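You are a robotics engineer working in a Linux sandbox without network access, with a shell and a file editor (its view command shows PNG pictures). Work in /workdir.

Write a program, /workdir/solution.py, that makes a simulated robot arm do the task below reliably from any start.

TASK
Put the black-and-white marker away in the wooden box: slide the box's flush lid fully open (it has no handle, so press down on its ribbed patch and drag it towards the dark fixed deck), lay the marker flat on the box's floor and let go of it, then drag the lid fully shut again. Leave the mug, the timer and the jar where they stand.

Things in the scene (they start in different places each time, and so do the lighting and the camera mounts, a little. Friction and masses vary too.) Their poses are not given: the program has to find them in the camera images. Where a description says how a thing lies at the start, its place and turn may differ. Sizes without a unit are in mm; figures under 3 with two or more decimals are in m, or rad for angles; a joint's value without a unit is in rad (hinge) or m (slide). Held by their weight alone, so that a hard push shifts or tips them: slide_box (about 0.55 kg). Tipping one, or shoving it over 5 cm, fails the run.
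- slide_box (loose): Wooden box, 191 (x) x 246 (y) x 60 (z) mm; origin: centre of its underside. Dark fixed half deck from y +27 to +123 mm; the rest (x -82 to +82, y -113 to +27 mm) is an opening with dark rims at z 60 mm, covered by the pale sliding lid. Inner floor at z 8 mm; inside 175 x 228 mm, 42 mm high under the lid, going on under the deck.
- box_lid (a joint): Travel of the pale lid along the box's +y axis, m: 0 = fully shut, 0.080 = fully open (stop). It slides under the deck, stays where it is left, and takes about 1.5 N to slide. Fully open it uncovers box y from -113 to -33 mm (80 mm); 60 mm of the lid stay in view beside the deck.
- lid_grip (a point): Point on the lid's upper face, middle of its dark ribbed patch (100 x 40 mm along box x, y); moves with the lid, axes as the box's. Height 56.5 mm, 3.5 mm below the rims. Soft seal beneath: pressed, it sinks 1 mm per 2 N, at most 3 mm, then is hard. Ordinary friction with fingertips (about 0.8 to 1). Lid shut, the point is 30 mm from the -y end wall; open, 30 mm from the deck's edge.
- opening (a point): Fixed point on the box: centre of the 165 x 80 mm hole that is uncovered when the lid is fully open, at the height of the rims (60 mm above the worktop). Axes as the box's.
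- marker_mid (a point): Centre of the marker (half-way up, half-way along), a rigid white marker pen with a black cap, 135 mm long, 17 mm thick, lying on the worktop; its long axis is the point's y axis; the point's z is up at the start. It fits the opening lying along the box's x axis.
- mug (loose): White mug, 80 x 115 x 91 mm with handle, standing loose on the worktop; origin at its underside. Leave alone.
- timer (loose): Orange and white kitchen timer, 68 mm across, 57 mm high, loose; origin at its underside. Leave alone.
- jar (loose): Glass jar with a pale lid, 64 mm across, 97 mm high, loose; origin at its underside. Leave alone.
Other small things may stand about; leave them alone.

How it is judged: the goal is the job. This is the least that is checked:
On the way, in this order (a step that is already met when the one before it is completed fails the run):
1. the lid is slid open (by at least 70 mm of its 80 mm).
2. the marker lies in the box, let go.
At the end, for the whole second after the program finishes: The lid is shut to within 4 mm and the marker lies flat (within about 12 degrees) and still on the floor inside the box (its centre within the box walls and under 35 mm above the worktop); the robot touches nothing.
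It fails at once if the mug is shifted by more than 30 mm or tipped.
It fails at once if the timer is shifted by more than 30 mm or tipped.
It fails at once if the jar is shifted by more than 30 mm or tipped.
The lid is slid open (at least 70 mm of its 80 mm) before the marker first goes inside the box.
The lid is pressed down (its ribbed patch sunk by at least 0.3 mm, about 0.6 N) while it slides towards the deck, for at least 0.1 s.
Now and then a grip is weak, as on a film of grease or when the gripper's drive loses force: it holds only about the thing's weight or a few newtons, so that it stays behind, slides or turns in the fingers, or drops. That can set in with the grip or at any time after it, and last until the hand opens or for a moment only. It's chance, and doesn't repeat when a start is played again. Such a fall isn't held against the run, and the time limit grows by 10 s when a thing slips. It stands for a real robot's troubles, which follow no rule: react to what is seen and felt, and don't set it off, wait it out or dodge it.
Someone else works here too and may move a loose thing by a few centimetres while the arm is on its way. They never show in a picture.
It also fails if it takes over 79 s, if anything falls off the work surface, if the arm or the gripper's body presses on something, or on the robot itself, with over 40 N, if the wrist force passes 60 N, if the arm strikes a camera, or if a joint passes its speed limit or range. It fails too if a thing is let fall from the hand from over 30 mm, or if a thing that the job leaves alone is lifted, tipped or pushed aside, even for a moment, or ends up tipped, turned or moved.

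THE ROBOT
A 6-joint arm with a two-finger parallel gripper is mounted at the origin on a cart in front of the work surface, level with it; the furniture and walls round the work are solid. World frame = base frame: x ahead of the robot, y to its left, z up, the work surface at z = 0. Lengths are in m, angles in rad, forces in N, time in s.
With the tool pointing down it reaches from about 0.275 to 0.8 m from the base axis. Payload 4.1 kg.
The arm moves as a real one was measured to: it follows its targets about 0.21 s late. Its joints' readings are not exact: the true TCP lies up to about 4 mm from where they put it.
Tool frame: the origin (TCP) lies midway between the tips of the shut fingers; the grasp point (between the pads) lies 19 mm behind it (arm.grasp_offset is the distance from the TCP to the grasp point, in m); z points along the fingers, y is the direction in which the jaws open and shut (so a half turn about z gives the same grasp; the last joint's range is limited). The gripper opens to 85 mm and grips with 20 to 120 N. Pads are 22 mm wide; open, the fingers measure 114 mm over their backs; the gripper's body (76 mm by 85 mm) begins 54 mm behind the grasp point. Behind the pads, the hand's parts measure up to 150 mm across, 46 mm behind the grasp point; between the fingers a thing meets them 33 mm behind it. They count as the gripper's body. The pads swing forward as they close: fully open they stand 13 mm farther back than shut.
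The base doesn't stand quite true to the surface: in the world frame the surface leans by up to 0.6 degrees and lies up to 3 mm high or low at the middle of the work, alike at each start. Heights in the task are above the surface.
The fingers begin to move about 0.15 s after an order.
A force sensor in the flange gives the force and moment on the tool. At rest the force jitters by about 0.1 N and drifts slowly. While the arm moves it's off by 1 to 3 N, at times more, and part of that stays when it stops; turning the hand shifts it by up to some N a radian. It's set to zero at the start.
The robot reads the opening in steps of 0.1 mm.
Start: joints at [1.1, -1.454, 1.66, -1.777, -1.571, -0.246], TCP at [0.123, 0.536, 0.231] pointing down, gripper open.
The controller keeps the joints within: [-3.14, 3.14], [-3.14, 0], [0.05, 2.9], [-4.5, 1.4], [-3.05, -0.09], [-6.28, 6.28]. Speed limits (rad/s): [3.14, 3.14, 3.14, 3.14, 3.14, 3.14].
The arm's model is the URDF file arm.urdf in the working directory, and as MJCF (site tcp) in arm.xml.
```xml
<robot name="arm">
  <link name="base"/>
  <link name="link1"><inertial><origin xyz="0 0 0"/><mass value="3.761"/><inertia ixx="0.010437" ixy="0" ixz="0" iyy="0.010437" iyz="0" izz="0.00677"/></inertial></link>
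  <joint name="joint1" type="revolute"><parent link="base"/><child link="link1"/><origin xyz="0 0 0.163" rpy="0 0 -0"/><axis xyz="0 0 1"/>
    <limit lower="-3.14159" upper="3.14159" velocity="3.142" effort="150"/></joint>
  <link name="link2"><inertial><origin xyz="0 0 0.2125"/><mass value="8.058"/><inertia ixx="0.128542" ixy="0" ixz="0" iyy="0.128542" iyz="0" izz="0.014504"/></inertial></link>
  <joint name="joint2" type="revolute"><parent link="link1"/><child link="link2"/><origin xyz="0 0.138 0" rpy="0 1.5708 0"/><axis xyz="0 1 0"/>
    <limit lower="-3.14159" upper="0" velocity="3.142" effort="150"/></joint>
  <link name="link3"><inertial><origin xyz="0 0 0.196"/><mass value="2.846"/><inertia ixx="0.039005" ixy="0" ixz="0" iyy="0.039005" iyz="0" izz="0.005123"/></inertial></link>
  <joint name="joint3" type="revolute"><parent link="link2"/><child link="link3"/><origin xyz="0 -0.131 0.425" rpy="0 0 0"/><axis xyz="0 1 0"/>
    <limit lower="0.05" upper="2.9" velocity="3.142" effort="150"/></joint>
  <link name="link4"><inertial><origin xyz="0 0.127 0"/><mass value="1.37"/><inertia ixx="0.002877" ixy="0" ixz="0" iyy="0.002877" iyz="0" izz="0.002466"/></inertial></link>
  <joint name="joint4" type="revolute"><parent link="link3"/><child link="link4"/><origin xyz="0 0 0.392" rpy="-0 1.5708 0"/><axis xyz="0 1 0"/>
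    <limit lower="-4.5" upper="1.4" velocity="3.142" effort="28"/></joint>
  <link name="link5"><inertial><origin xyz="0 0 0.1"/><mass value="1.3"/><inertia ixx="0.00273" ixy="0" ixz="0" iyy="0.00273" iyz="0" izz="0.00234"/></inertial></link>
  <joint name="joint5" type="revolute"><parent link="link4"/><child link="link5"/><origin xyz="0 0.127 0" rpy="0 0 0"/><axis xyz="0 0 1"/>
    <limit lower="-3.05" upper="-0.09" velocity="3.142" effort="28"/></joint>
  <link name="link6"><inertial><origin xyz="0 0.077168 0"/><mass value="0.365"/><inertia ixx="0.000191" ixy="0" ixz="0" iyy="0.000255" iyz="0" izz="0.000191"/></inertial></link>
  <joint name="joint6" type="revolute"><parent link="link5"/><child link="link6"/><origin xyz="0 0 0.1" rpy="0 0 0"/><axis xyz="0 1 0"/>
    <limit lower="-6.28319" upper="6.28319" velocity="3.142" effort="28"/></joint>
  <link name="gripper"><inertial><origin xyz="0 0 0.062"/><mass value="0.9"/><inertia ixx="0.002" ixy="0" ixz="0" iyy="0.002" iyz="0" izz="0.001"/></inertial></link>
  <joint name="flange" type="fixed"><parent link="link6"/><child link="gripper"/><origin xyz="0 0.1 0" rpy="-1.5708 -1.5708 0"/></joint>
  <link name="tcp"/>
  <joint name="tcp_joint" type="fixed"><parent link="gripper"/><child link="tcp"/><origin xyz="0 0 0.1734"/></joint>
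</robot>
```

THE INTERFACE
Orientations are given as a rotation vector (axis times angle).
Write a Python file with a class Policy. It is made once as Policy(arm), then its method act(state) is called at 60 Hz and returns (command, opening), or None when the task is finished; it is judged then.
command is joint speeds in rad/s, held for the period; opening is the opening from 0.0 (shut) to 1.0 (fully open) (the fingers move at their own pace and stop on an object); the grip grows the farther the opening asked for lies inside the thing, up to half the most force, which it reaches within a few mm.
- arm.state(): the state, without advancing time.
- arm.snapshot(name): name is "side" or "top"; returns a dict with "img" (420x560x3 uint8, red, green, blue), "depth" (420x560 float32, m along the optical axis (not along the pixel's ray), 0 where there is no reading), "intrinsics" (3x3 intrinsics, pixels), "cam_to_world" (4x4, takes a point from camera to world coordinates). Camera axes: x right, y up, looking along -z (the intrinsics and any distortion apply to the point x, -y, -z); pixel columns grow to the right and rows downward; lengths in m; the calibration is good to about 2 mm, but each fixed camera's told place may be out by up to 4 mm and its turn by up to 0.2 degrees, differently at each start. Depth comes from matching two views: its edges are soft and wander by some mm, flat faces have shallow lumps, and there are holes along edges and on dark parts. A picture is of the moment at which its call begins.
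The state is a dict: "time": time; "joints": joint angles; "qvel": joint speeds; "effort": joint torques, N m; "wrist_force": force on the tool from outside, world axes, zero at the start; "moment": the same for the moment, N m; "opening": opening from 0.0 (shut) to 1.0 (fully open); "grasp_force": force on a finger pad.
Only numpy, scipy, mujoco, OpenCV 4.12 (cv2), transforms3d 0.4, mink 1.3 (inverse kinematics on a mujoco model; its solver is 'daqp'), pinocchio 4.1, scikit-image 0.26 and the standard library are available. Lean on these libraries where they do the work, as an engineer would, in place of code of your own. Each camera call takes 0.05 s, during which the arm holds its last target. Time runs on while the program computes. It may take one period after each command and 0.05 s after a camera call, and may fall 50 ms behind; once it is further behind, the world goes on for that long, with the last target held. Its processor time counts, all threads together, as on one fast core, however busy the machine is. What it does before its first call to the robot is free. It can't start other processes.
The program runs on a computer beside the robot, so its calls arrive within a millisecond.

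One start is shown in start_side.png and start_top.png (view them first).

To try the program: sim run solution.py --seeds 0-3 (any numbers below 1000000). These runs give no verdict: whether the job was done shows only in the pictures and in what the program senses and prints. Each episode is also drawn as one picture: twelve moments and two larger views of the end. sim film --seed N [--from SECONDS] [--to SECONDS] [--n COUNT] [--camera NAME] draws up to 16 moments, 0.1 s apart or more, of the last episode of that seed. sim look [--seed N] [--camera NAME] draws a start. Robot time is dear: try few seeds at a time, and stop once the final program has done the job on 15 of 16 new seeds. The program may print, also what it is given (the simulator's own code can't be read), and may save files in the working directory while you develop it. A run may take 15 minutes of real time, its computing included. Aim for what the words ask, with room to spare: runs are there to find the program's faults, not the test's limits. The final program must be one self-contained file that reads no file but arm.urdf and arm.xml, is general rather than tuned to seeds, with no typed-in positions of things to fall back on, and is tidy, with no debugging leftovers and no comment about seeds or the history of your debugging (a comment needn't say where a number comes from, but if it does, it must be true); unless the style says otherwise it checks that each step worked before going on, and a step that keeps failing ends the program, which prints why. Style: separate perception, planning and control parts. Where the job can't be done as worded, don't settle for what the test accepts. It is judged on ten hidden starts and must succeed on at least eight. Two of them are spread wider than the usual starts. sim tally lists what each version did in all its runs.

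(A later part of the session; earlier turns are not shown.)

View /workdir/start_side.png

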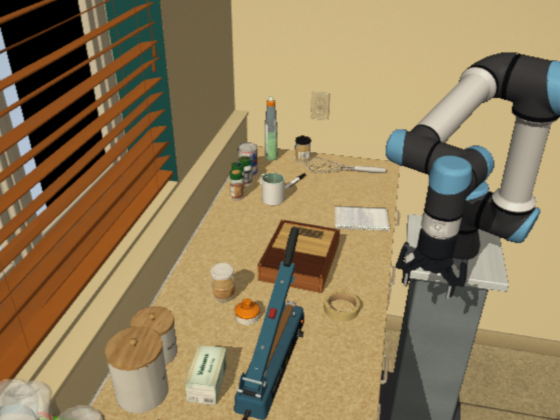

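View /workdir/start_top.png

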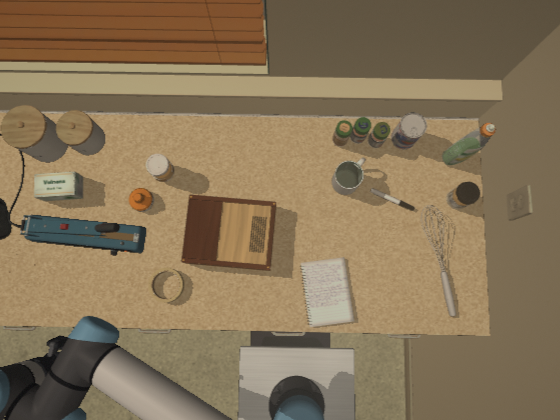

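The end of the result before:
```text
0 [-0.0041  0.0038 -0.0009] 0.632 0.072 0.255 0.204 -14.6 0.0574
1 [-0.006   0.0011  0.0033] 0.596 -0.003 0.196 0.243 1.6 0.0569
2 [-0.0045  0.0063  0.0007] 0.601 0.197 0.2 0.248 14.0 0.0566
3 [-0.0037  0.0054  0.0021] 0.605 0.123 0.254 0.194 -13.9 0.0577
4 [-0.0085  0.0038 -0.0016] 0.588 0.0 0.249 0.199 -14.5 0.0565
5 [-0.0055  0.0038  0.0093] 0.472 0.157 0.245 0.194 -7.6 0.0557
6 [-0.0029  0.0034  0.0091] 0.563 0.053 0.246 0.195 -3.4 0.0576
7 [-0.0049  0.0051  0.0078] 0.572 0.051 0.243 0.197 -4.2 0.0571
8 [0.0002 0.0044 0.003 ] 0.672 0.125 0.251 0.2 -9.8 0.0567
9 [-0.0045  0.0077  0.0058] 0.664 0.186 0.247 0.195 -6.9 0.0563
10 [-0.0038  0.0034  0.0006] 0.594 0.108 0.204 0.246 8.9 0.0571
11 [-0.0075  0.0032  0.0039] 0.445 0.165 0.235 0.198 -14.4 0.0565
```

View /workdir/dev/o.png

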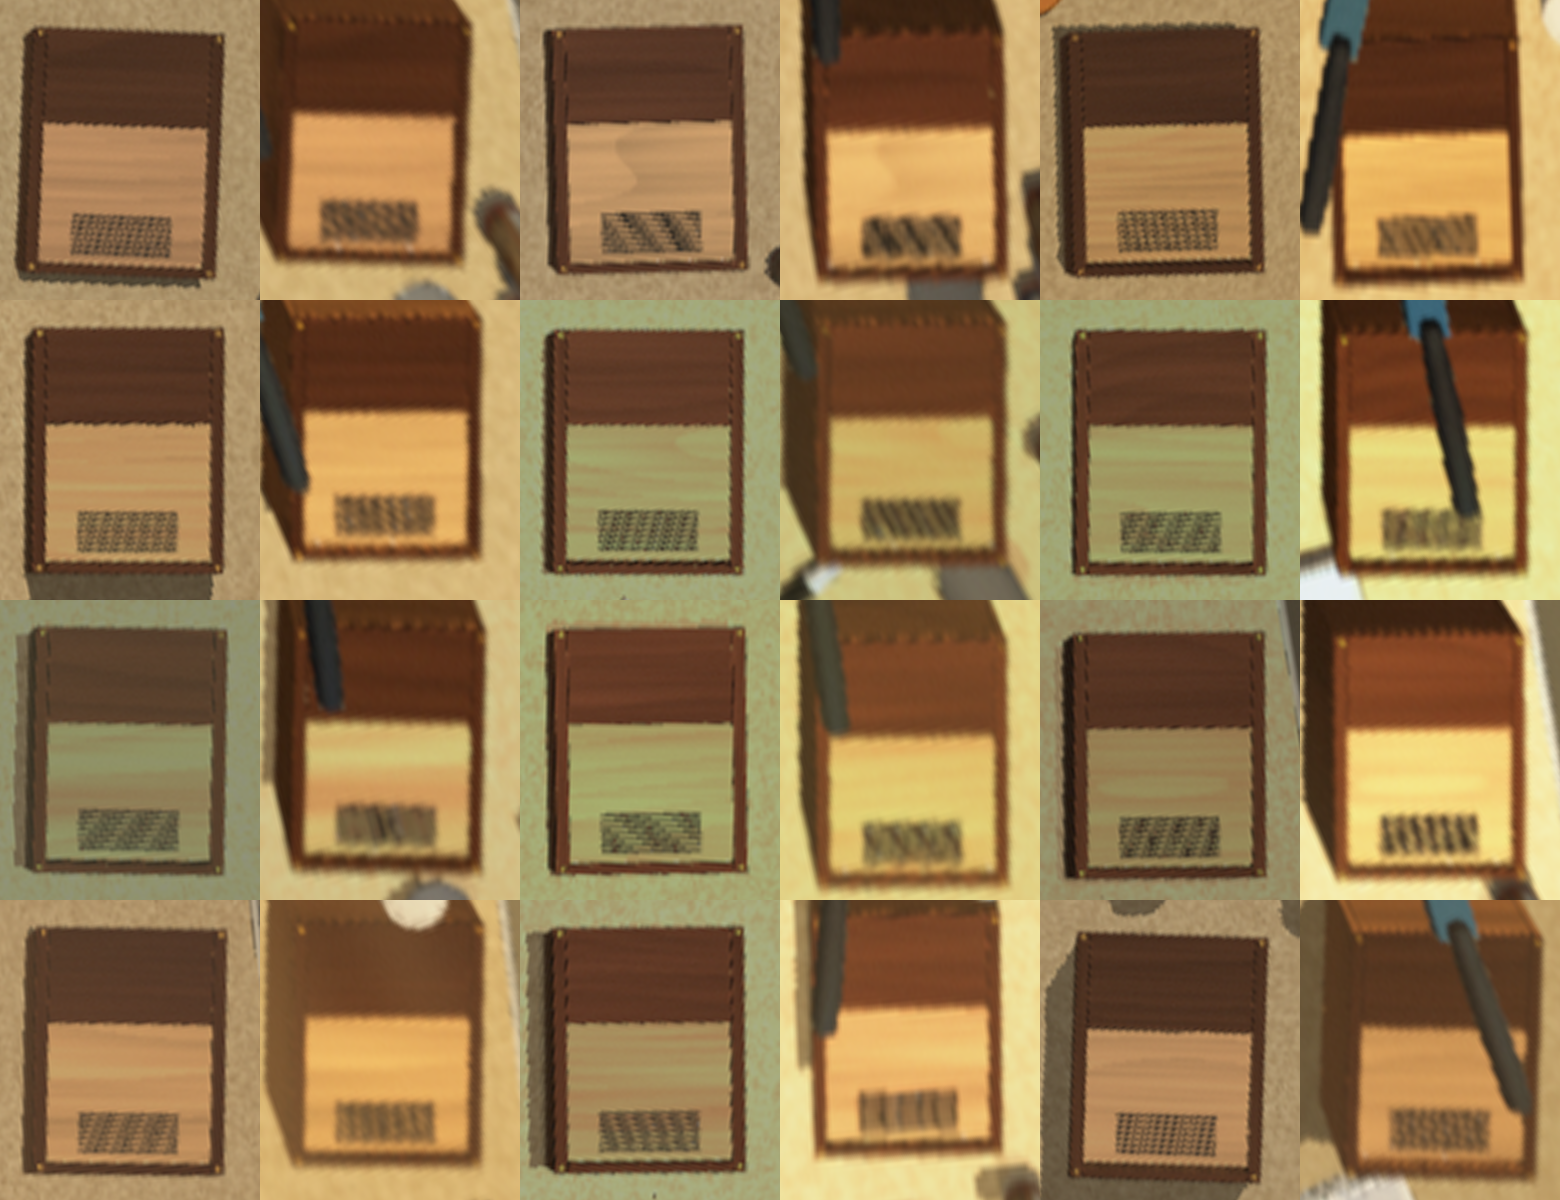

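```bash
cd /workdir; cat > dev/p1.py <<'E'
"""Put the marker away in the wooden box with the sliding lid.

The file has four parts:
  perception  finds the box, its lid, the marker and the obstacles in the camera images;
  planning    turns those into hand poses, grasps and travel heights;
  control     moves the arm, with force guards, one 60 Hz period at a time;
  task        runs the steps, checks each one and repeats it if it didn't work.
Lengths are in m, angles in rad, forces in N and times in s.
"""
from dataclasses import dataclass
from pathlib import Path

import cv2
import mink
import mujoco
import numpy as np
from scipy.optimize import least_squares
from scipy.spatial.transform import Rotation

cv2.setNumThreads(1)

# The box, in its own frame.
BOX_HALF_X, BOX_HALF_Y = 0.0955, 0.123
RIM_Z, LID_Z, FLOOR_Z = 0.060, 0.0565, 0.008
HOLE_HALF_X, HOLE_START_Y, DECK_EDGE_Y = 0.082, -0.113, 0.027
LID_TRAVEL = 0.080
PATCH_SHUT_Y = -0.083
HOLE_MID_Y = HOLE_START_Y + LID_TRAVEL / 2

# The marker; its x axis points from the cap to the white end.
MARKER_HALF, MARKER_RADIUS, CAP_LENGTH = 0.0675, 0.0085, 0.046

UP = np.array([0.0, 0.0, 1.0])


def wrap(angle, period=2 * np.pi):
    return (angle + period / 2) % period - period / 2


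def frame(x, y, z=0.0, yaw=0.0):
    """4x4 pose that is turned about z only."""
    c, s = np.cos(yaw), np.sin(yaw)
    return np.array([[c, -s, 0, x], [s, c, 0, y], [0, 0, 1, z], [0, 0, 0, 1.0]])


def yaw_of(pose):
    return np.arctan2(pose[1, 0], pose[0, 0])


def to_world(pose, points):
    return np.asarray(points) @ pose[:3, :3].T + pose[:3, 3]


def to_local(pose, points):
    return (np.asarray(points) - pose[:3, 3]) @ pose[:3, :3]


# ======================================================================================
# Perception
# ======================================================================================

RED, GREEN, BLUE = range(3)


class View:
    """One snapshot, with the geometry to read it at points in the world."""

    def __init__(self, snapshot):
        self.image = snapshot["img"].astype(np.float32)
        self.log_image = np.log(self.image + 8.0)
        depth, camera = snapshot["depth"], np.asarray(snapshot["cam_to_world"])
        pinhole = snapshot["intrinsics"] @ np.diag([1.0, -1.0, -1.0])
        self.eye = camera[:3, 3]
        self.projection = pinhole @ np.linalg.inv(camera)[:3]
        rows, cols = np.indices(depth.shape, dtype=np.float32)
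        pixels = np.dstack([cols * depth, rows * depth, depth])
        self.points = cv2.transform(pixels, np.c_[camera[:3, :3] @ np.linalg.inv(pinhole), self.eye])
        self.valid = depth > 0

    def sample(self, image, points):
        """The image's values at an (n, m, 3) array of world points."""
        uvw = points @ self.projection[:, :3].T + self.projection[:, 3]
        uv = (uvw[..., :2] / uvw[..., 2:]).astype(np.float32)
        return cv2.remap(image, uv, None, cv2.INTER_LINEAR)

    def rectify(self, image, pose, half, step):
        """The image on the pose's xy plane: columns along x, rows along y, `half` cells each way."""
        cells = np.array([[step, 0, -half * step], [0, step, -half * step], [0, 0, 0], [0, 0, 1]])
        return cv2.warpPerspective(image, self.projection @ pose @ cells, (2 * half + 1,) * 2,
                                   flags=cv2.INTER_LINEAR | cv2.WARP_INVERSE_MAP)

    def clear_below(self, height):
        """1 for the pixels in which nothing taller than `height` is in the way, else 0."""
        tall = (self.valid & (self.points[..., 2] > height)).astype(np.uint8)
        holes = cv2.morphologyEx((~self.valid).astype(np.uint8), cv2.MORPH_OPEN, np.ones((9, 9)))
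        return 1.0 - cv2.dilate(tall | holes, np.ones((5, 5))).astype(np.float32)


@dataclass
class Edge:
    """A straight dark-to-bright edge of a thing, parallel to the thing's x or y axis."""
    axis: int        # the axis that crosses the edge
    at: float        # where it crosses
    span: tuple      # the edge's extent along the other axis
    bright: int      # +1 or -1: the side that is brighter
    channel: int     # the colour in which it shows best
    contrast: float  # the step in log brightness that counts as a full match
    drop: float = 0.0  # height of a dark upright face below the edge, which looks to the bright side

    def apparent(self, eye):
        """`at`, as it appears in the thing's xy plane from an eye given in the thing's frame."""
        return self.at - max(self.bright * (eye[self.axis] - self.at), 0) * -self.bright * self.drop / (eye[2] + self.drop)


def search_edges(view, clear, edges, guess, reach, turns, step=0.003):
    """Best match of the edges within `reach` of the guess, in its plane: (pose, score from 0 to 1)."""
    moves = int(reach / step)
    half = moves + int(max(max(abs(e.at), *map(abs, e.span)) for e in edges) / step) + 8
    layers = np.dstack([view.log_image, clear])
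    best_pose, best_score = guess, -1.0
    for turn in turns:
        pose = guess @ frame(0, 0, 0, turn)
        eye = to_local(pose, view.eye)
        *colours, seen = cv2.split(view.rectify(layers, pose, half, step))
        total, steps = 0.0, {}
        for edge in edges:
            kind = (edge.axis, edge.bright, edge.channel, edge.contrast)
            if kind not in steps:
                kernel = np.float32([[-1, 0, 0, 1]]) * edge.bright / edge.contrast
                rise = cv2.filter2D(colours[edge.channel], -1, kernel.T if edge.axis else kernel)
                steps[kind] = cv2.integral(np.clip(rise, -1, 1) * seen, sdepth=cv2.CV_32F)
            sums = steps[kind] if edge.axis else steps[kind].T
            row = half + int(np.ceil(edge.apparent(eye) / step)) - moves
            first, last = (half + round(end / step) - moves for end in edge.span)
            size = 2 * moves + 1
            strip = sums[row + 1:row + 1 + size] - sums[row:row + size]
            match = (strip[:, last + 1:last + 1 + size] - strip[:, first:first + size]) / (last + 1 - first)
            total = total + (match if edge.axis else match.T)
        _, score, _, (col, row) = cv2.minMaxLoc(total / len(edges))
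        if score > best_score:
            best_pose, best_score = pose @ frame((col - moves) * step, (row - moves) * step), score
    return best_pose, best_score


def measure_edge(view, clear, edge, pose, reach=0.007):
    """Points, in the pose's plane, at which the edge is really seen, and how many were tried."""
    along = np.linspace(*edge.span, max(3, round((edge.span[1] - edge.span[0]) / 0.004)))
    across = edge.apparent(to_local(pose, view.eye)) + edge.bright * np.arange(-reach, reach + 1e-6, 0.001)
    grid = np.zeros((len(along), len(across), 3))
    grid[..., edge.axis], grid[..., 1 - edge.axis] = across[None], along[:, None]
    world = to_world(pose, grid)
    profile = view.sample(view.image, world)[..., edge.channel] + 8.0
    rise = np.diff(profile, axis=1)
    peak = cv2.blur(rise, (3, 1)).argmax(axis=1)
    weight = np.maximum(rise, 0) * (np.abs(np.arange(rise.shape[1]) - peak[:, None]) <= 3)
    low = profile[np.arange(len(along)), np.maximum(peak - 3, 0)]
    good = (np.log1p(weight.sum(axis=1) / low) > 0.5 * edge.contrast) & (view.sample(clear, world).min(axis=1) > 0.5)
    found = grid[good, 0]
    found[:, edge.axis] = weight[good] @ (across[1:] + across[:-1]) / 2 / weight[good].sum(axis=1)
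    return found, len(along)


def refine_edges(view, clear, edges, pose):
    """Fit the pose to the edges to a fraction of a pixel: (pose, share of each edge that fits)."""
    for _ in range(2):
        eye = to_local(pose, view.eye)
        measured = [measure_edge(view, clear, edge, pose) for edge in edges]

        def misfits(move):
            moved = frame(move[0], move[1], 0, move[2])
            return [to_local(moved, points)[:, edge.axis] - edge.apparent(eye)
                    for edge, (points, _) in zip(edges, measured)]

        move = least_squares(lambda m: np.concatenate([*misfits(m), 0.03 * m * [1, 1, 0.05]]), np.zeros(3),
                             loss="soft_l1", f_scale=0.001, x_scale=[1, 1, 10], max_nfev=15).x
        pose = pose @ frame(move[0], move[1], 0, move[2])
    return pose, np.array([np.sum(np.abs(m) < 0.003) / tried for m, (_, tried) in zip(misfits(move), measured)])


def box_edges(lid):
    """The box's edges in the plane of its rims, for a lid that is open by `lid`."""
    step, lid_span = RIM_Z - LID_Z, (HOLE_START_Y + lid + 0.008, DECK_EDGE_Y - 0.005)
    long_side, short_side = (-0.115, 0.115), (-0.088, 0.088)
    return [Edge(1, DECK_EDGE_Y, (-0.076, 0.0), -1, GREEN, 0.5, step),
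            Edge(1, DECK_EDGE_Y, (0.0, 0.076), -1, GREEN, 0.5, step),
            Edge(0, -HOLE_HALF_X, lid_span, 1, GREEN, 0.5, step),
            Edge(0, HOLE_HALF_X, lid_span, -1, GREEN, 0.5, step),
            Edge(0, -BOX_HALF_X, long_side, -1, GREEN, 0.5, RIM_Z),
            Edge(0, BOX_HALF_X, long_side, 1, GREEN, 0.5, RIM_Z),
            Edge(1, -BOX_HALF_Y, short_side, -1, GREEN, 0.5, RIM_Z),
            Edge(1, BOX_HALF_Y, short_side, 1, GREEN, 0.5, RIM_Z)]


def marker_edges():
    joint = CAP_LENGTH - MARKER_HALF
    cap, across = (0.005 - MARKER_HALF, joint - 0.004), (-0.003, 0.003)
    edges = [Edge(0, joint, across, 1, BLUE, 1.0),
             Edge(0, -MARKER_HALF, across, -1, RED, 0.6),
             Edge(0, MARKER_HALF, across, -1, BLUE, 0.2)]
    for side in (-1, 1):
        edges += [Edge(1, side * 0.0085, cap, side, RED, 0.6),
                  Edge(1, side * 0.006, (joint + 0.005, 0.022), -side, BLUE, 0.2),
                  Edge(1, side * 0.006, (0.022, MARKER_HALF - 0.005), -side, BLUE, 0.2)]
    return edges
E
cat > dev/t1.py <<'E'
import sys,pickle,time;sys.path.insert(0,'dev')
from p1 import *
rows=[]
for i in range(12):
    d=pickle.load(open(f'dev/g{i}.pkl','rb'))
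    t=time.process_time();v=View(d['top'][0]);c=v.clear_below(.1);t1=time.process_time()
    b,s=search_edges(v,c,box_edges(0),frame(.55,0,.06),.35,np.radians(np.arange(-180,180,4)),.004);t2=time.process_time()
    b,f=refine_edges(v,c,box_edges(0),b);t3=time.process_time()
    c2=v.clear_below(.045)
    m,s2=search_edges(v,c2,marker_edges(),frame(.5,-.15,.0085),.35,np.radians(np.arange(-180,180,5)));t4=time.process_time()
    m,f2=refine_edges(v,c2,marker_edges(),m)
    print(i,b[:2,3].round(4),np.degrees(yaw_of(b)).round(1),round(s,2),f.round(1),'|',m[:2,3].round(4),round(s2,2),f2.round(1),np.diff([t,t1,t2,t3,t4]).round(3))
    A=v.rectify(v.image,b,140,.001)[...,::-1].astype('u1').copy();B=v.rectify(v.image,m,140,.0006)[...,::-1].astype('u1').copy()
    for I,es,st,p in((A,box_edges(0),.001,b),(B,marker_edges(),.0006,m)):
        for e in es:
            for a in np.linspace(*e.span,12):
                q=[0,0];q[e.axis]=e.apparent(to_local(p,v.eye));q[1-e.axis]=a
                I[round(140+q[1]/st),round(140+q[0]/st)]=(255,255,0)
    rows.append(np.hstack([A,B]))
cv2.imwrite('dev/o.png',np.vstack([np.hstack(rows[r*3:r*3+3]) for r in range(4)]))
E
python dev/t1.py
```

View /workdir/dev/o.png

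```text
0 [0.6261 0.0704] -16.8 0.95 [1.  1.  1.  1.  1.  1.  0.4 1. ] | [ 0.4736 -0.1371] 1.0 [1. 1. 1. 1. 1. 1. 1. 1. 1.] [0.056 0.475 0.029 0.473]
1 [ 0.5956 -0.0027] 2.8 1.0 [1. 1. 1. 1. 1. 1. 1. 1.] | [ 0.4499 -0.2281] 1.0 [1.  1.  1.  1.  1.  1.  1.  1.  0.9] [0.034 0.468 0.028 0.545]
2 [0.597 0.195] 15.5 1.0 [1.  1.  1.  1.  0.1 1.  1.  0.3] | [ 0.5794 -0.282 ] 0.97 [1. 0. 1. 1. 1. 1. 1. 1. 1.] [0.016 0.493 0.032 0.524]
3 [0.6032 0.1232] -14.1 0.94 [1.  1.  1.  1.  1.  1.  0.9 1. ] | [ 0.4827 -0.2227] 0.97 [1. 1. 1. 1. 1. 1. 1. 1. 1.] [0.017 0.432 0.019 0.51 ]
4 [ 0.5855 -0.001 ] -14.6 1.0 [1. 1. 1. 1. 1. 1. 1. 1.] | [ 0.4811 -0.1825] 0.98 [1. 1. 1. 1. 1. 1. 1. 1. 1.] [0.006 0.426 0.026 0.522]
5 [0.4723 0.1547] -7.5 1.0 [1. 1. 1. 1. 1. 1. 1. 1.] | [ 0.3867 -0.1978] 0.99 [1.  1.  1.  1.  1.  0.9 1.  1.  1. ] [0.013 0.494 0.022 0.496]
6 [0.5631 0.0528] -4.3 1.0 [1. 1. 1. 1. 1. 1. 1. 1.] | [ 0.4249 -0.2938] 0.98 [1. 1. 1. 1. 1. 1. 1. 1. 1.] [0.008 0.551 0.025 0.54 ]
7 [0.5723 0.05  ] -3.7 1.0 [1. 1. 1. 1. 1. 1. 1. 1.] | [ 0.4185 -0.2916] 1.0 [1. 1. 1. 1. 1. 1. 1. 1. 1.] [0.013 0.402 0.017 0.435]
8 [0.6711 0.1197] -9.4 0.99 [1. 1. 1. 1. 1. 1. 1. 1.] | [ 0.474 -0.259] 1.0 [1. 1. 1. 1. 1. 1. 1. 1. 1.] [0.006 0.332 0.018 0.377]
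9 [0.6634 0.1859] -7.6 1.0 [1. 1. 1. 1. 1. 1. 1. 1.] | [ 0.4857 -0.2952] 0.99 [1. 1. 1. 1. 1. 1. 1. 1. 1.] [0.013 0.462 0.02  0.469]
10 [0.5928 0.1087] 9.4 1.0 [1. 1. 1. 1. 1. 1. 1. 1.] | [ 0.5481 -0.2419] 0.94 [1. 1. 1. 1. 1. 1. 1. 1. 1.] [0.006 0.39  0.017 0.422]
11 [0.442  0.1585] -16.2 0.99 [1. 1. 1. 1. 1. 1. 1. 1.] | [ 0.3901 -0.1836] 0.97 [1. 1. 1. 1. 1. 1. 1. 1. 1.] [0.016 0.654 0.029 0.488]
```

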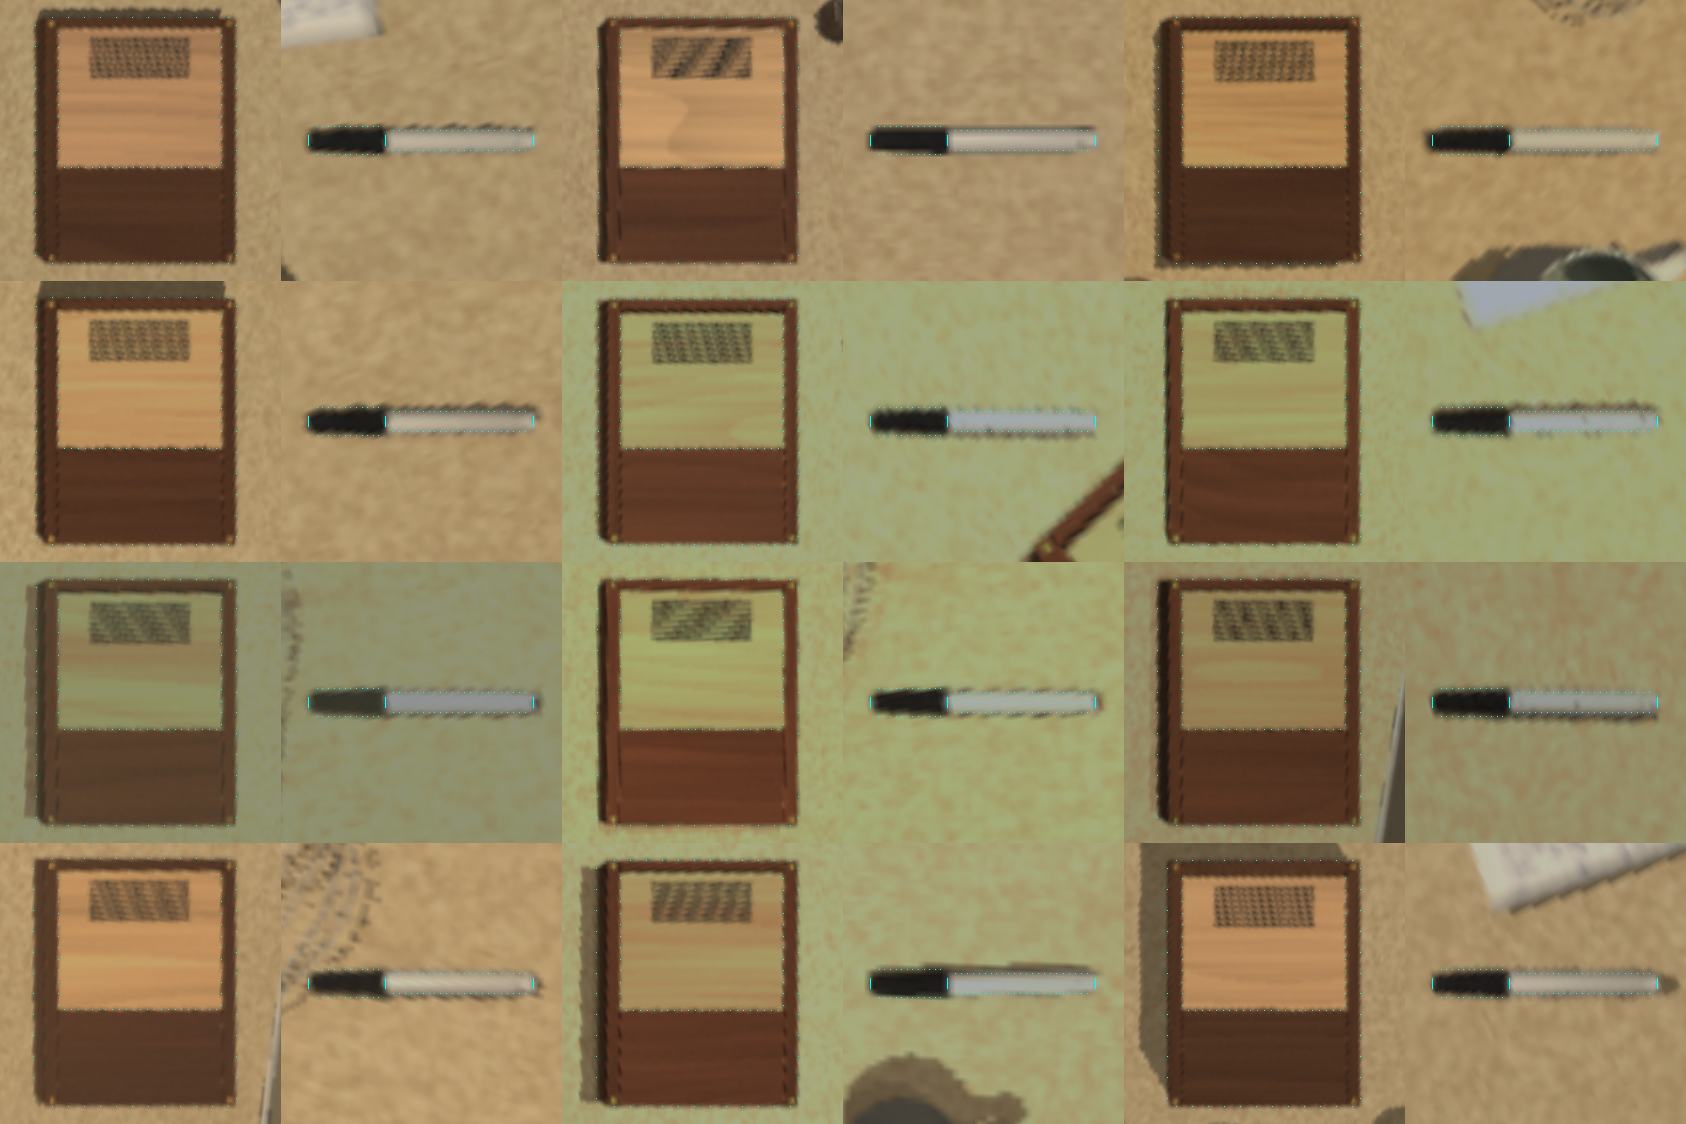

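```bash
cd /workdir; cat > dev/exp1.py <<'E'
import sys,pickle,os
exec(open('/workdir/dev/p1.py').read())
DT=1/60
DOWN=np.diag([1.,-1,-1,1])
class Policy:
    def __init__(s,arm):
        s.arm=arm
        s.model=mujoco.MjModel.from_xml_path('/workdir/arm.xml')
        s.cfg=mink.Configuration(s.model); s.meas=mink.Configuration(s.model)
        s.task=mink.FrameTask('tcp','site',1.0,0.5,lm_damping=1e-6)
        s.st=arm.state(); s.cfg.update(s.st['joints'])
        T=s.cfg.get_transform_frame_to_world('tcp','site').as_matrix()@DOWN
        s.p=np.r_[T[:3,3],yaw_of(T)]; s.op=1.0; s.log=[]; s.snaps={}; s.tag=''
        s.gen=s.run()
    def act(s,st):
        s.st=st; s.meas.update(st['joints']); s.T=s.meas.get_transform_frame_to_world('tcp','site').as_matrix()@DOWN
        s.log.append((s.tag,st['time'],s.p.copy(),s.T[:3,3].copy(),st['wrist_force'],st['moment'],st['opening'],st['grasp_force'],s.op))
        r=next(s.gen,None)
        if r is None:
            pickle.dump((s.log,s.snaps),open('/workdir/dev/e1.pkl','wb'))
        return r
    def step(s,p):
        s.p=np.array(p,float); s.task.set_target(mink.SE3.from_matrix(frame(*p)@DOWN))
        v=mink.solve_ik(s.cfg,[s.task],DT,'daqp',damping=1e-8); s.cfg.integrate_inplace(v,DT)
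        return v,s.op
    def move(s,p,v=.3):
        p=np.array(p,float);a=s.p.copy();p[3]=a[3]+wrap(p[3]-a[3],np.pi)
        T=max(np.linalg.norm((p-a)[:3])/v,abs(p[3]-a[3])/1.0,.3);n=int(T/DT)
        for i in range(1,n+1):
            u=i/n; yield s.step(a+(p-a)*(3*u*u-2*u**3))
    def wait(s,t):
        for _ in range(int(t/DT)): yield s.step(s.p)
    def snap(s,n):
        s.snaps[n]={c:s.arm.snapshot(c) for c in('top','side')}; s.snaps[n]['T']=s.T; s.snaps[n]['q']=s.st['joints']
        return View(s.snaps[n]['top'])
    def touch(s,v,thr,zmin):
        yield from s.wait(.5)
        f0=np.mean([l[4] for l in s.log[-8:]],0)
        while s.p[2]>zmin:
            yield s.step(s.p-[0,0,v*DT,0])
            if s.st['wrist_force'][2]-f0[2]>thr: break
        z=s.T[2,3]; print(s.tag,'contact',s.T[:3,3],s.p,s.st['wrist_force']-f0)
        return z
    def run(s):
        v=s.snap('start');c=v.clear_below(.1)
        b,_=search_edges(v,c,box_edges(0),frame(.55,0,.06),.35,np.radians(np.arange(-60,60,4)),.004);b,f=refine_edges(v,c,box_edges(0),b)
        by=yaw_of(b); B=lambda x,y,z,yaw=0: np.r_[to_world(b,[x,y,0])[:2],z,by+yaw]
        s.op=0; s.tag='go'
        yield from s.move(B(0,-.083,.22,np.pi/2))
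        yield from s.move(B(0,-.083,.08,np.pi/2),.2)
        yield from s.wait(.4)
        v=s.snap('hover');c=v.clear_below(.1)
        b,sc=search_edges(v,c,box_edges(0),b,.06,np.radians(np.arange(-21,22,3)));b,f=refine_edges(v,c,box_edges(0),b);print(b[:2,3],sc,f);by=yaw_of(b)
        yield from s.move(B(0,-.083,.068,np.pi/2),.2)
        s.tag='press'
        z=yield from s.touch(.006,3,.045)
        yield s.step(np.r_[s.p[:2],z-.0007,s.p[3]])
        yield from s.wait(.6); s.tag='drag'
        yield from s.move(B(0,.003,s.p[2],np.pi/2),.035)
        yield from s.wait(.5); s.tag='up'
        yield from s.move(B(0,.003,.1,np.pi/2),.1)
        yield from s.wait(.3)
        v=s.snap('opened');c2=v.clear_below(.045)
        m,s2=search_edges(v,c2,marker_edges(),frame(.5,-.15,.0085),.3,np.radians(np.arange(-180,180,5)));m,f2=refine_edges(v,c2,marker_edges(),m);print(m[:2,3],s2)
        M=lambda z:np.r_[m[:2,3],z,yaw_of(m)]
        s.op=.5; s.tag='tomarker'
        yield from s.move(M(.12))
        yield from s.wait(.4); s.snap('m120')
        yield from s.move(M(.04),.15)
        yield from s.wait(.4); v=s.snap('m40')
        yield from s.move(M(.010),.1)
        s.tag='table'
        z=yield from s.touch(.004,3,-.012)
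        yield s.step(np.r_[s.p[:2],z+.0055,s.p[3]])
        yield from s.wait(.4); s.tag='grip'; s.op=0.1
        yield from s.wait(1.0); s.tag='carry'
        yield from s.move(M(.10),.15)
        v=s.snap('lifted');c=v.clear_below(.1)
        b,sc=search_edges(v,c,box_edges(0.08),b,.06,np.radians(np.arange(-21,22,3)));b,f=refine_edges(v,c,box_edges(0.08),b);print(b[:2,3],sc,f);by=yaw_of(b)
        yield from s.move(B(0,-.073,.09))
        yield from s.wait(.4); s.snap('over')
        yield from s.move(B(0,-.073,.04),.1); s.tag='lower'
        z=yield from s.touch(.004,5,0)
        yield s.step(np.r_[s.p[:2],z+.0005,s.p[3]])
        yield from s.wait(.4); s.snap('down'); s.tag='release'
        yield s.step(np.r_[s.p[:2],z+.003,s.p[3]])
        s.op=s.st['opening']+.04
        yield from s.wait(.8); s.tag='out'
        yield from s.move(B(0,-.073,.1),.06)
        yield from s.wait(.4); s.snap('out')
E
sim run dev/exp1.py --seeds 0; ls pics
```

```text
seed 0: stopped at 19.92 s: the force at the wrist passed 60 N (19.92 s, 0.06 s of it while the program computed)
  peaks (forces smoothed over 0.04 s; joint_speed as a share of its limit): {'wrist_N': 62.72, 'joint_speed': 0.31}
  printed:
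    [0.62625489 0.07060622] 0.6652714014053345 [1.         1.         0.40625    0.3125     0.77586207 0.56896552
     0.         1.        ]
    press contact [ 0.60244199 -0.00892166  0.05456617] [ 0.6023915  -0.0088893   0.0532      1.27916952] [-1.22113792  0.0305337   3.01140697]
    [ 0.34149775 -0.4148442 ] 0.6378932595252991
    table contact [ 0.34151163 -0.41486745 -0.00307055] [ 0.34149775 -0.4148442  -0.00393333  0.19199969] [-1.07908719  1.70887912  5.07450356]
seed 0 drawn, picture: /workdir/pics/film_13_0.png
1 run
film_13_0.png
look_1.png
```

View /workdir/pics/film_13_0.png

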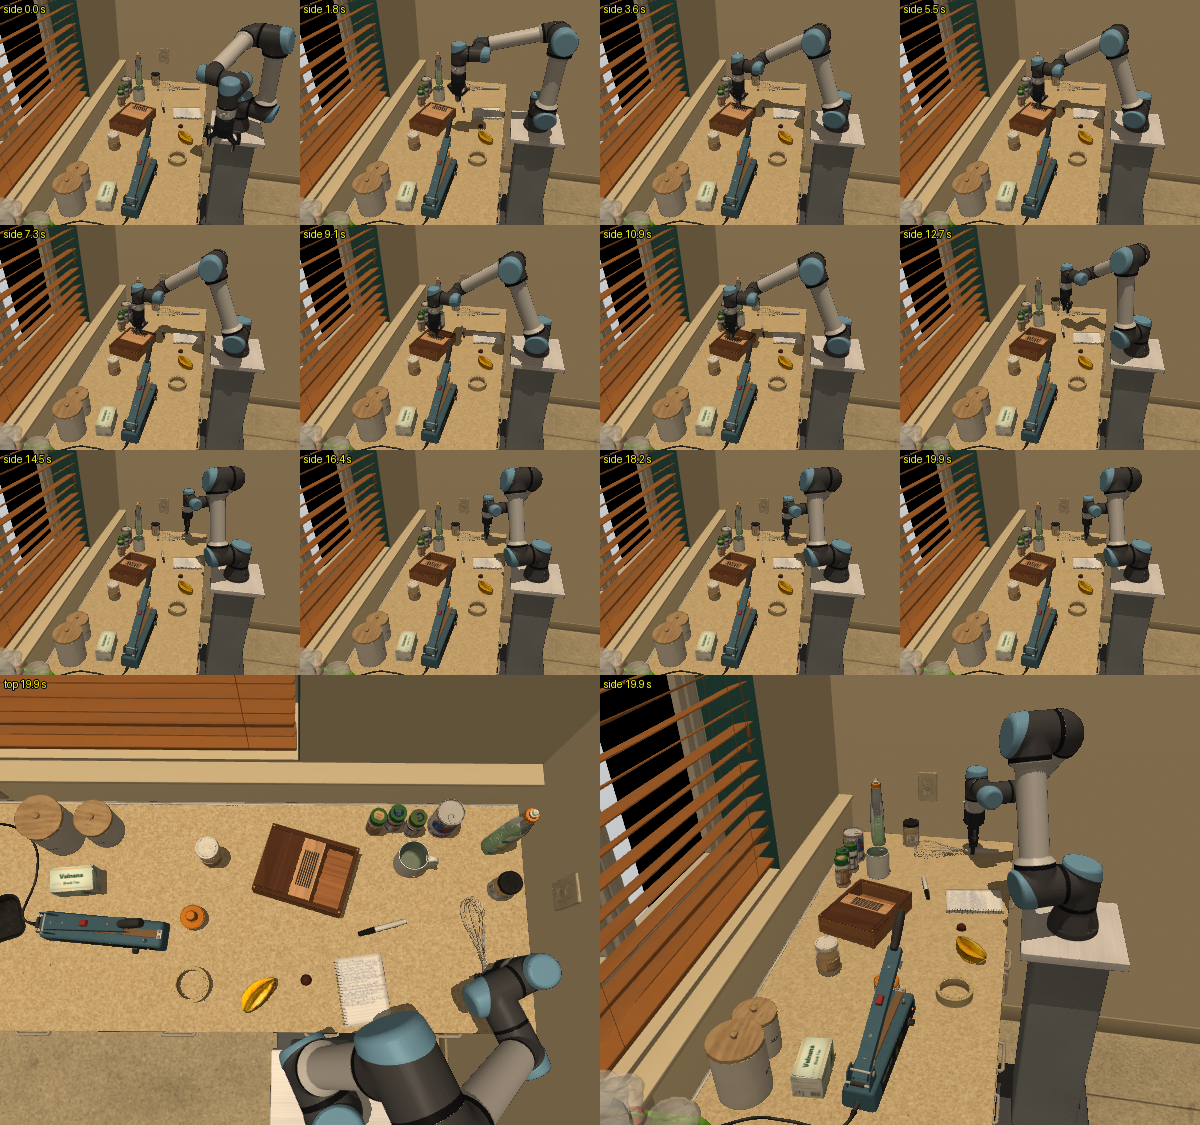

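```bash
cd /workdir; python - <<'E'
s=open('dev/exp1.py').read()
s=s.replace("v=s.snap('opened');c2","s.snap('opened');v=View(s.snaps['start']['top']);c2")
s=s.replace("if r is None:","if r is None or s.tag!=s.log[-1][0]:")
open('dev/exp1.py','w').write(s)
E
sim run dev/exp1.py --seeds 0
cat > dev/plot.py <<'E'
import pickle,numpy as np,cv2,sys
def plot(series,t,tags,W=1800,H=220):
    out=[]
    for name,Y in series:
        Y=np.array(Y,float).reshape(len(t),-1);I=np.full((H,W,3),255,'u1');lo,hi=np.nanmin(Y),np.nanmax(Y)+1e-9
        X=(t-t[0])/(t[-1]-t[0])*(W-60)+55
        for v in np.linspace(lo,hi,5):
            y=int(H-10-(v-lo)/(hi-lo)*(H-30));cv2.line(I,(55,y),(W,y),(220,)*3);cv2.putText(I,f'{v:.3g}',(0,y),0,.4,0)
        for k in range(Y.shape[1]):
            cv2.polylines(I,[np.c_[X,H-10-(Y[:,k]-lo)/(hi-lo)*(H-30)].astype('i4')],0,[(0,0,255),(0,160,0),(255,0,0),(0,0,0)][k])
        for i in range(1,len(t)):
            if tags[i]!=tags[i-1]: cv2.line(I,(int(X[i]),0),(int(X[i]),H),(180,)*3);cv2.putText(I,f'{tags[i]} {t[i]:.1f}',(int(X[i]),10),0,.35,0)
        cv2.putText(I,name,(60,30),0,.5,0);out.append(I)
    return np.vstack(out)
if __name__=='__main__':
    log,sn=pickle.load(open('dev/e1.pkl','rb'))
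    tag,t,p,x,f,m,o,g,oc=map(np.array,zip(*log))
    cv2.imwrite('dev/o.png',plot([('z',np.clip(np.c_[p[:,2],x[:,2]],-1,.07)),('f',f),('m',m),('open',np.c_[o,oc]),('grasp',g)],t,tag))
    ims=[np.vstack([sn[k]['top']['img'][100:340,160:480],cv2.resize(sn[k]['side']['img'][130:290,170:383],(320,240))])[...,::-1] for k in sn]
    ims+=[ims[0]*0]*(10-len(ims))
    cv2.imwrite('dev/o2.png',np.vstack([np.hstack(ims[:5]),np.hstack(ims[5:])]))
E
python dev/plot.py
```

View /workdir/dev/o.png

View /workdir/dev/o2.png

```text
seed 0: ran (34.58 s, 0.12 s of it while the program computed)
  peaks (forces smoothed over 0.04 s; joint_speed as a share of its limit): {'wrist_N': 7.52, 'joint_speed': 0.52}
  printed:
    [0.62625489 0.07060622] 0.6652714014053345 [1.         1.         0.40625    0.3125     0.77586207 0.56896552
     0.         1.        ]
    press contact [ 0.60244199 -0.00892166  0.05456617] [ 0.6023915  -0.0088893   0.0532      1.27916952] [-1.22113792  0.0305337   3.01140697]
    [ 0.47356617 -0.13709768] 0.997319221496582
    table contact [ 0.47359388 -0.13711589 -0.00234264] [ 0.47356617 -0.13709768 -0.0032      1.84816829] [-1.985858    1.32347779  4.73981029]
    [0.62612777 0.0704192 ] 0.9564188122749329 [1.         1.         1.         1.         1.         1.
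     0.40909091 1.        ]
    lower contact [6.05174317e-01 5.05933339e-04 1.14562879e-02] [6.05066746e-01 5.23325257e-04 1.04666667e-02 2.84892528e+00] [-1.51815157  0.3518375   5.02997463]
seed 0 drawn, picture: /workdir/pics/film_14_0.png
1 run
```

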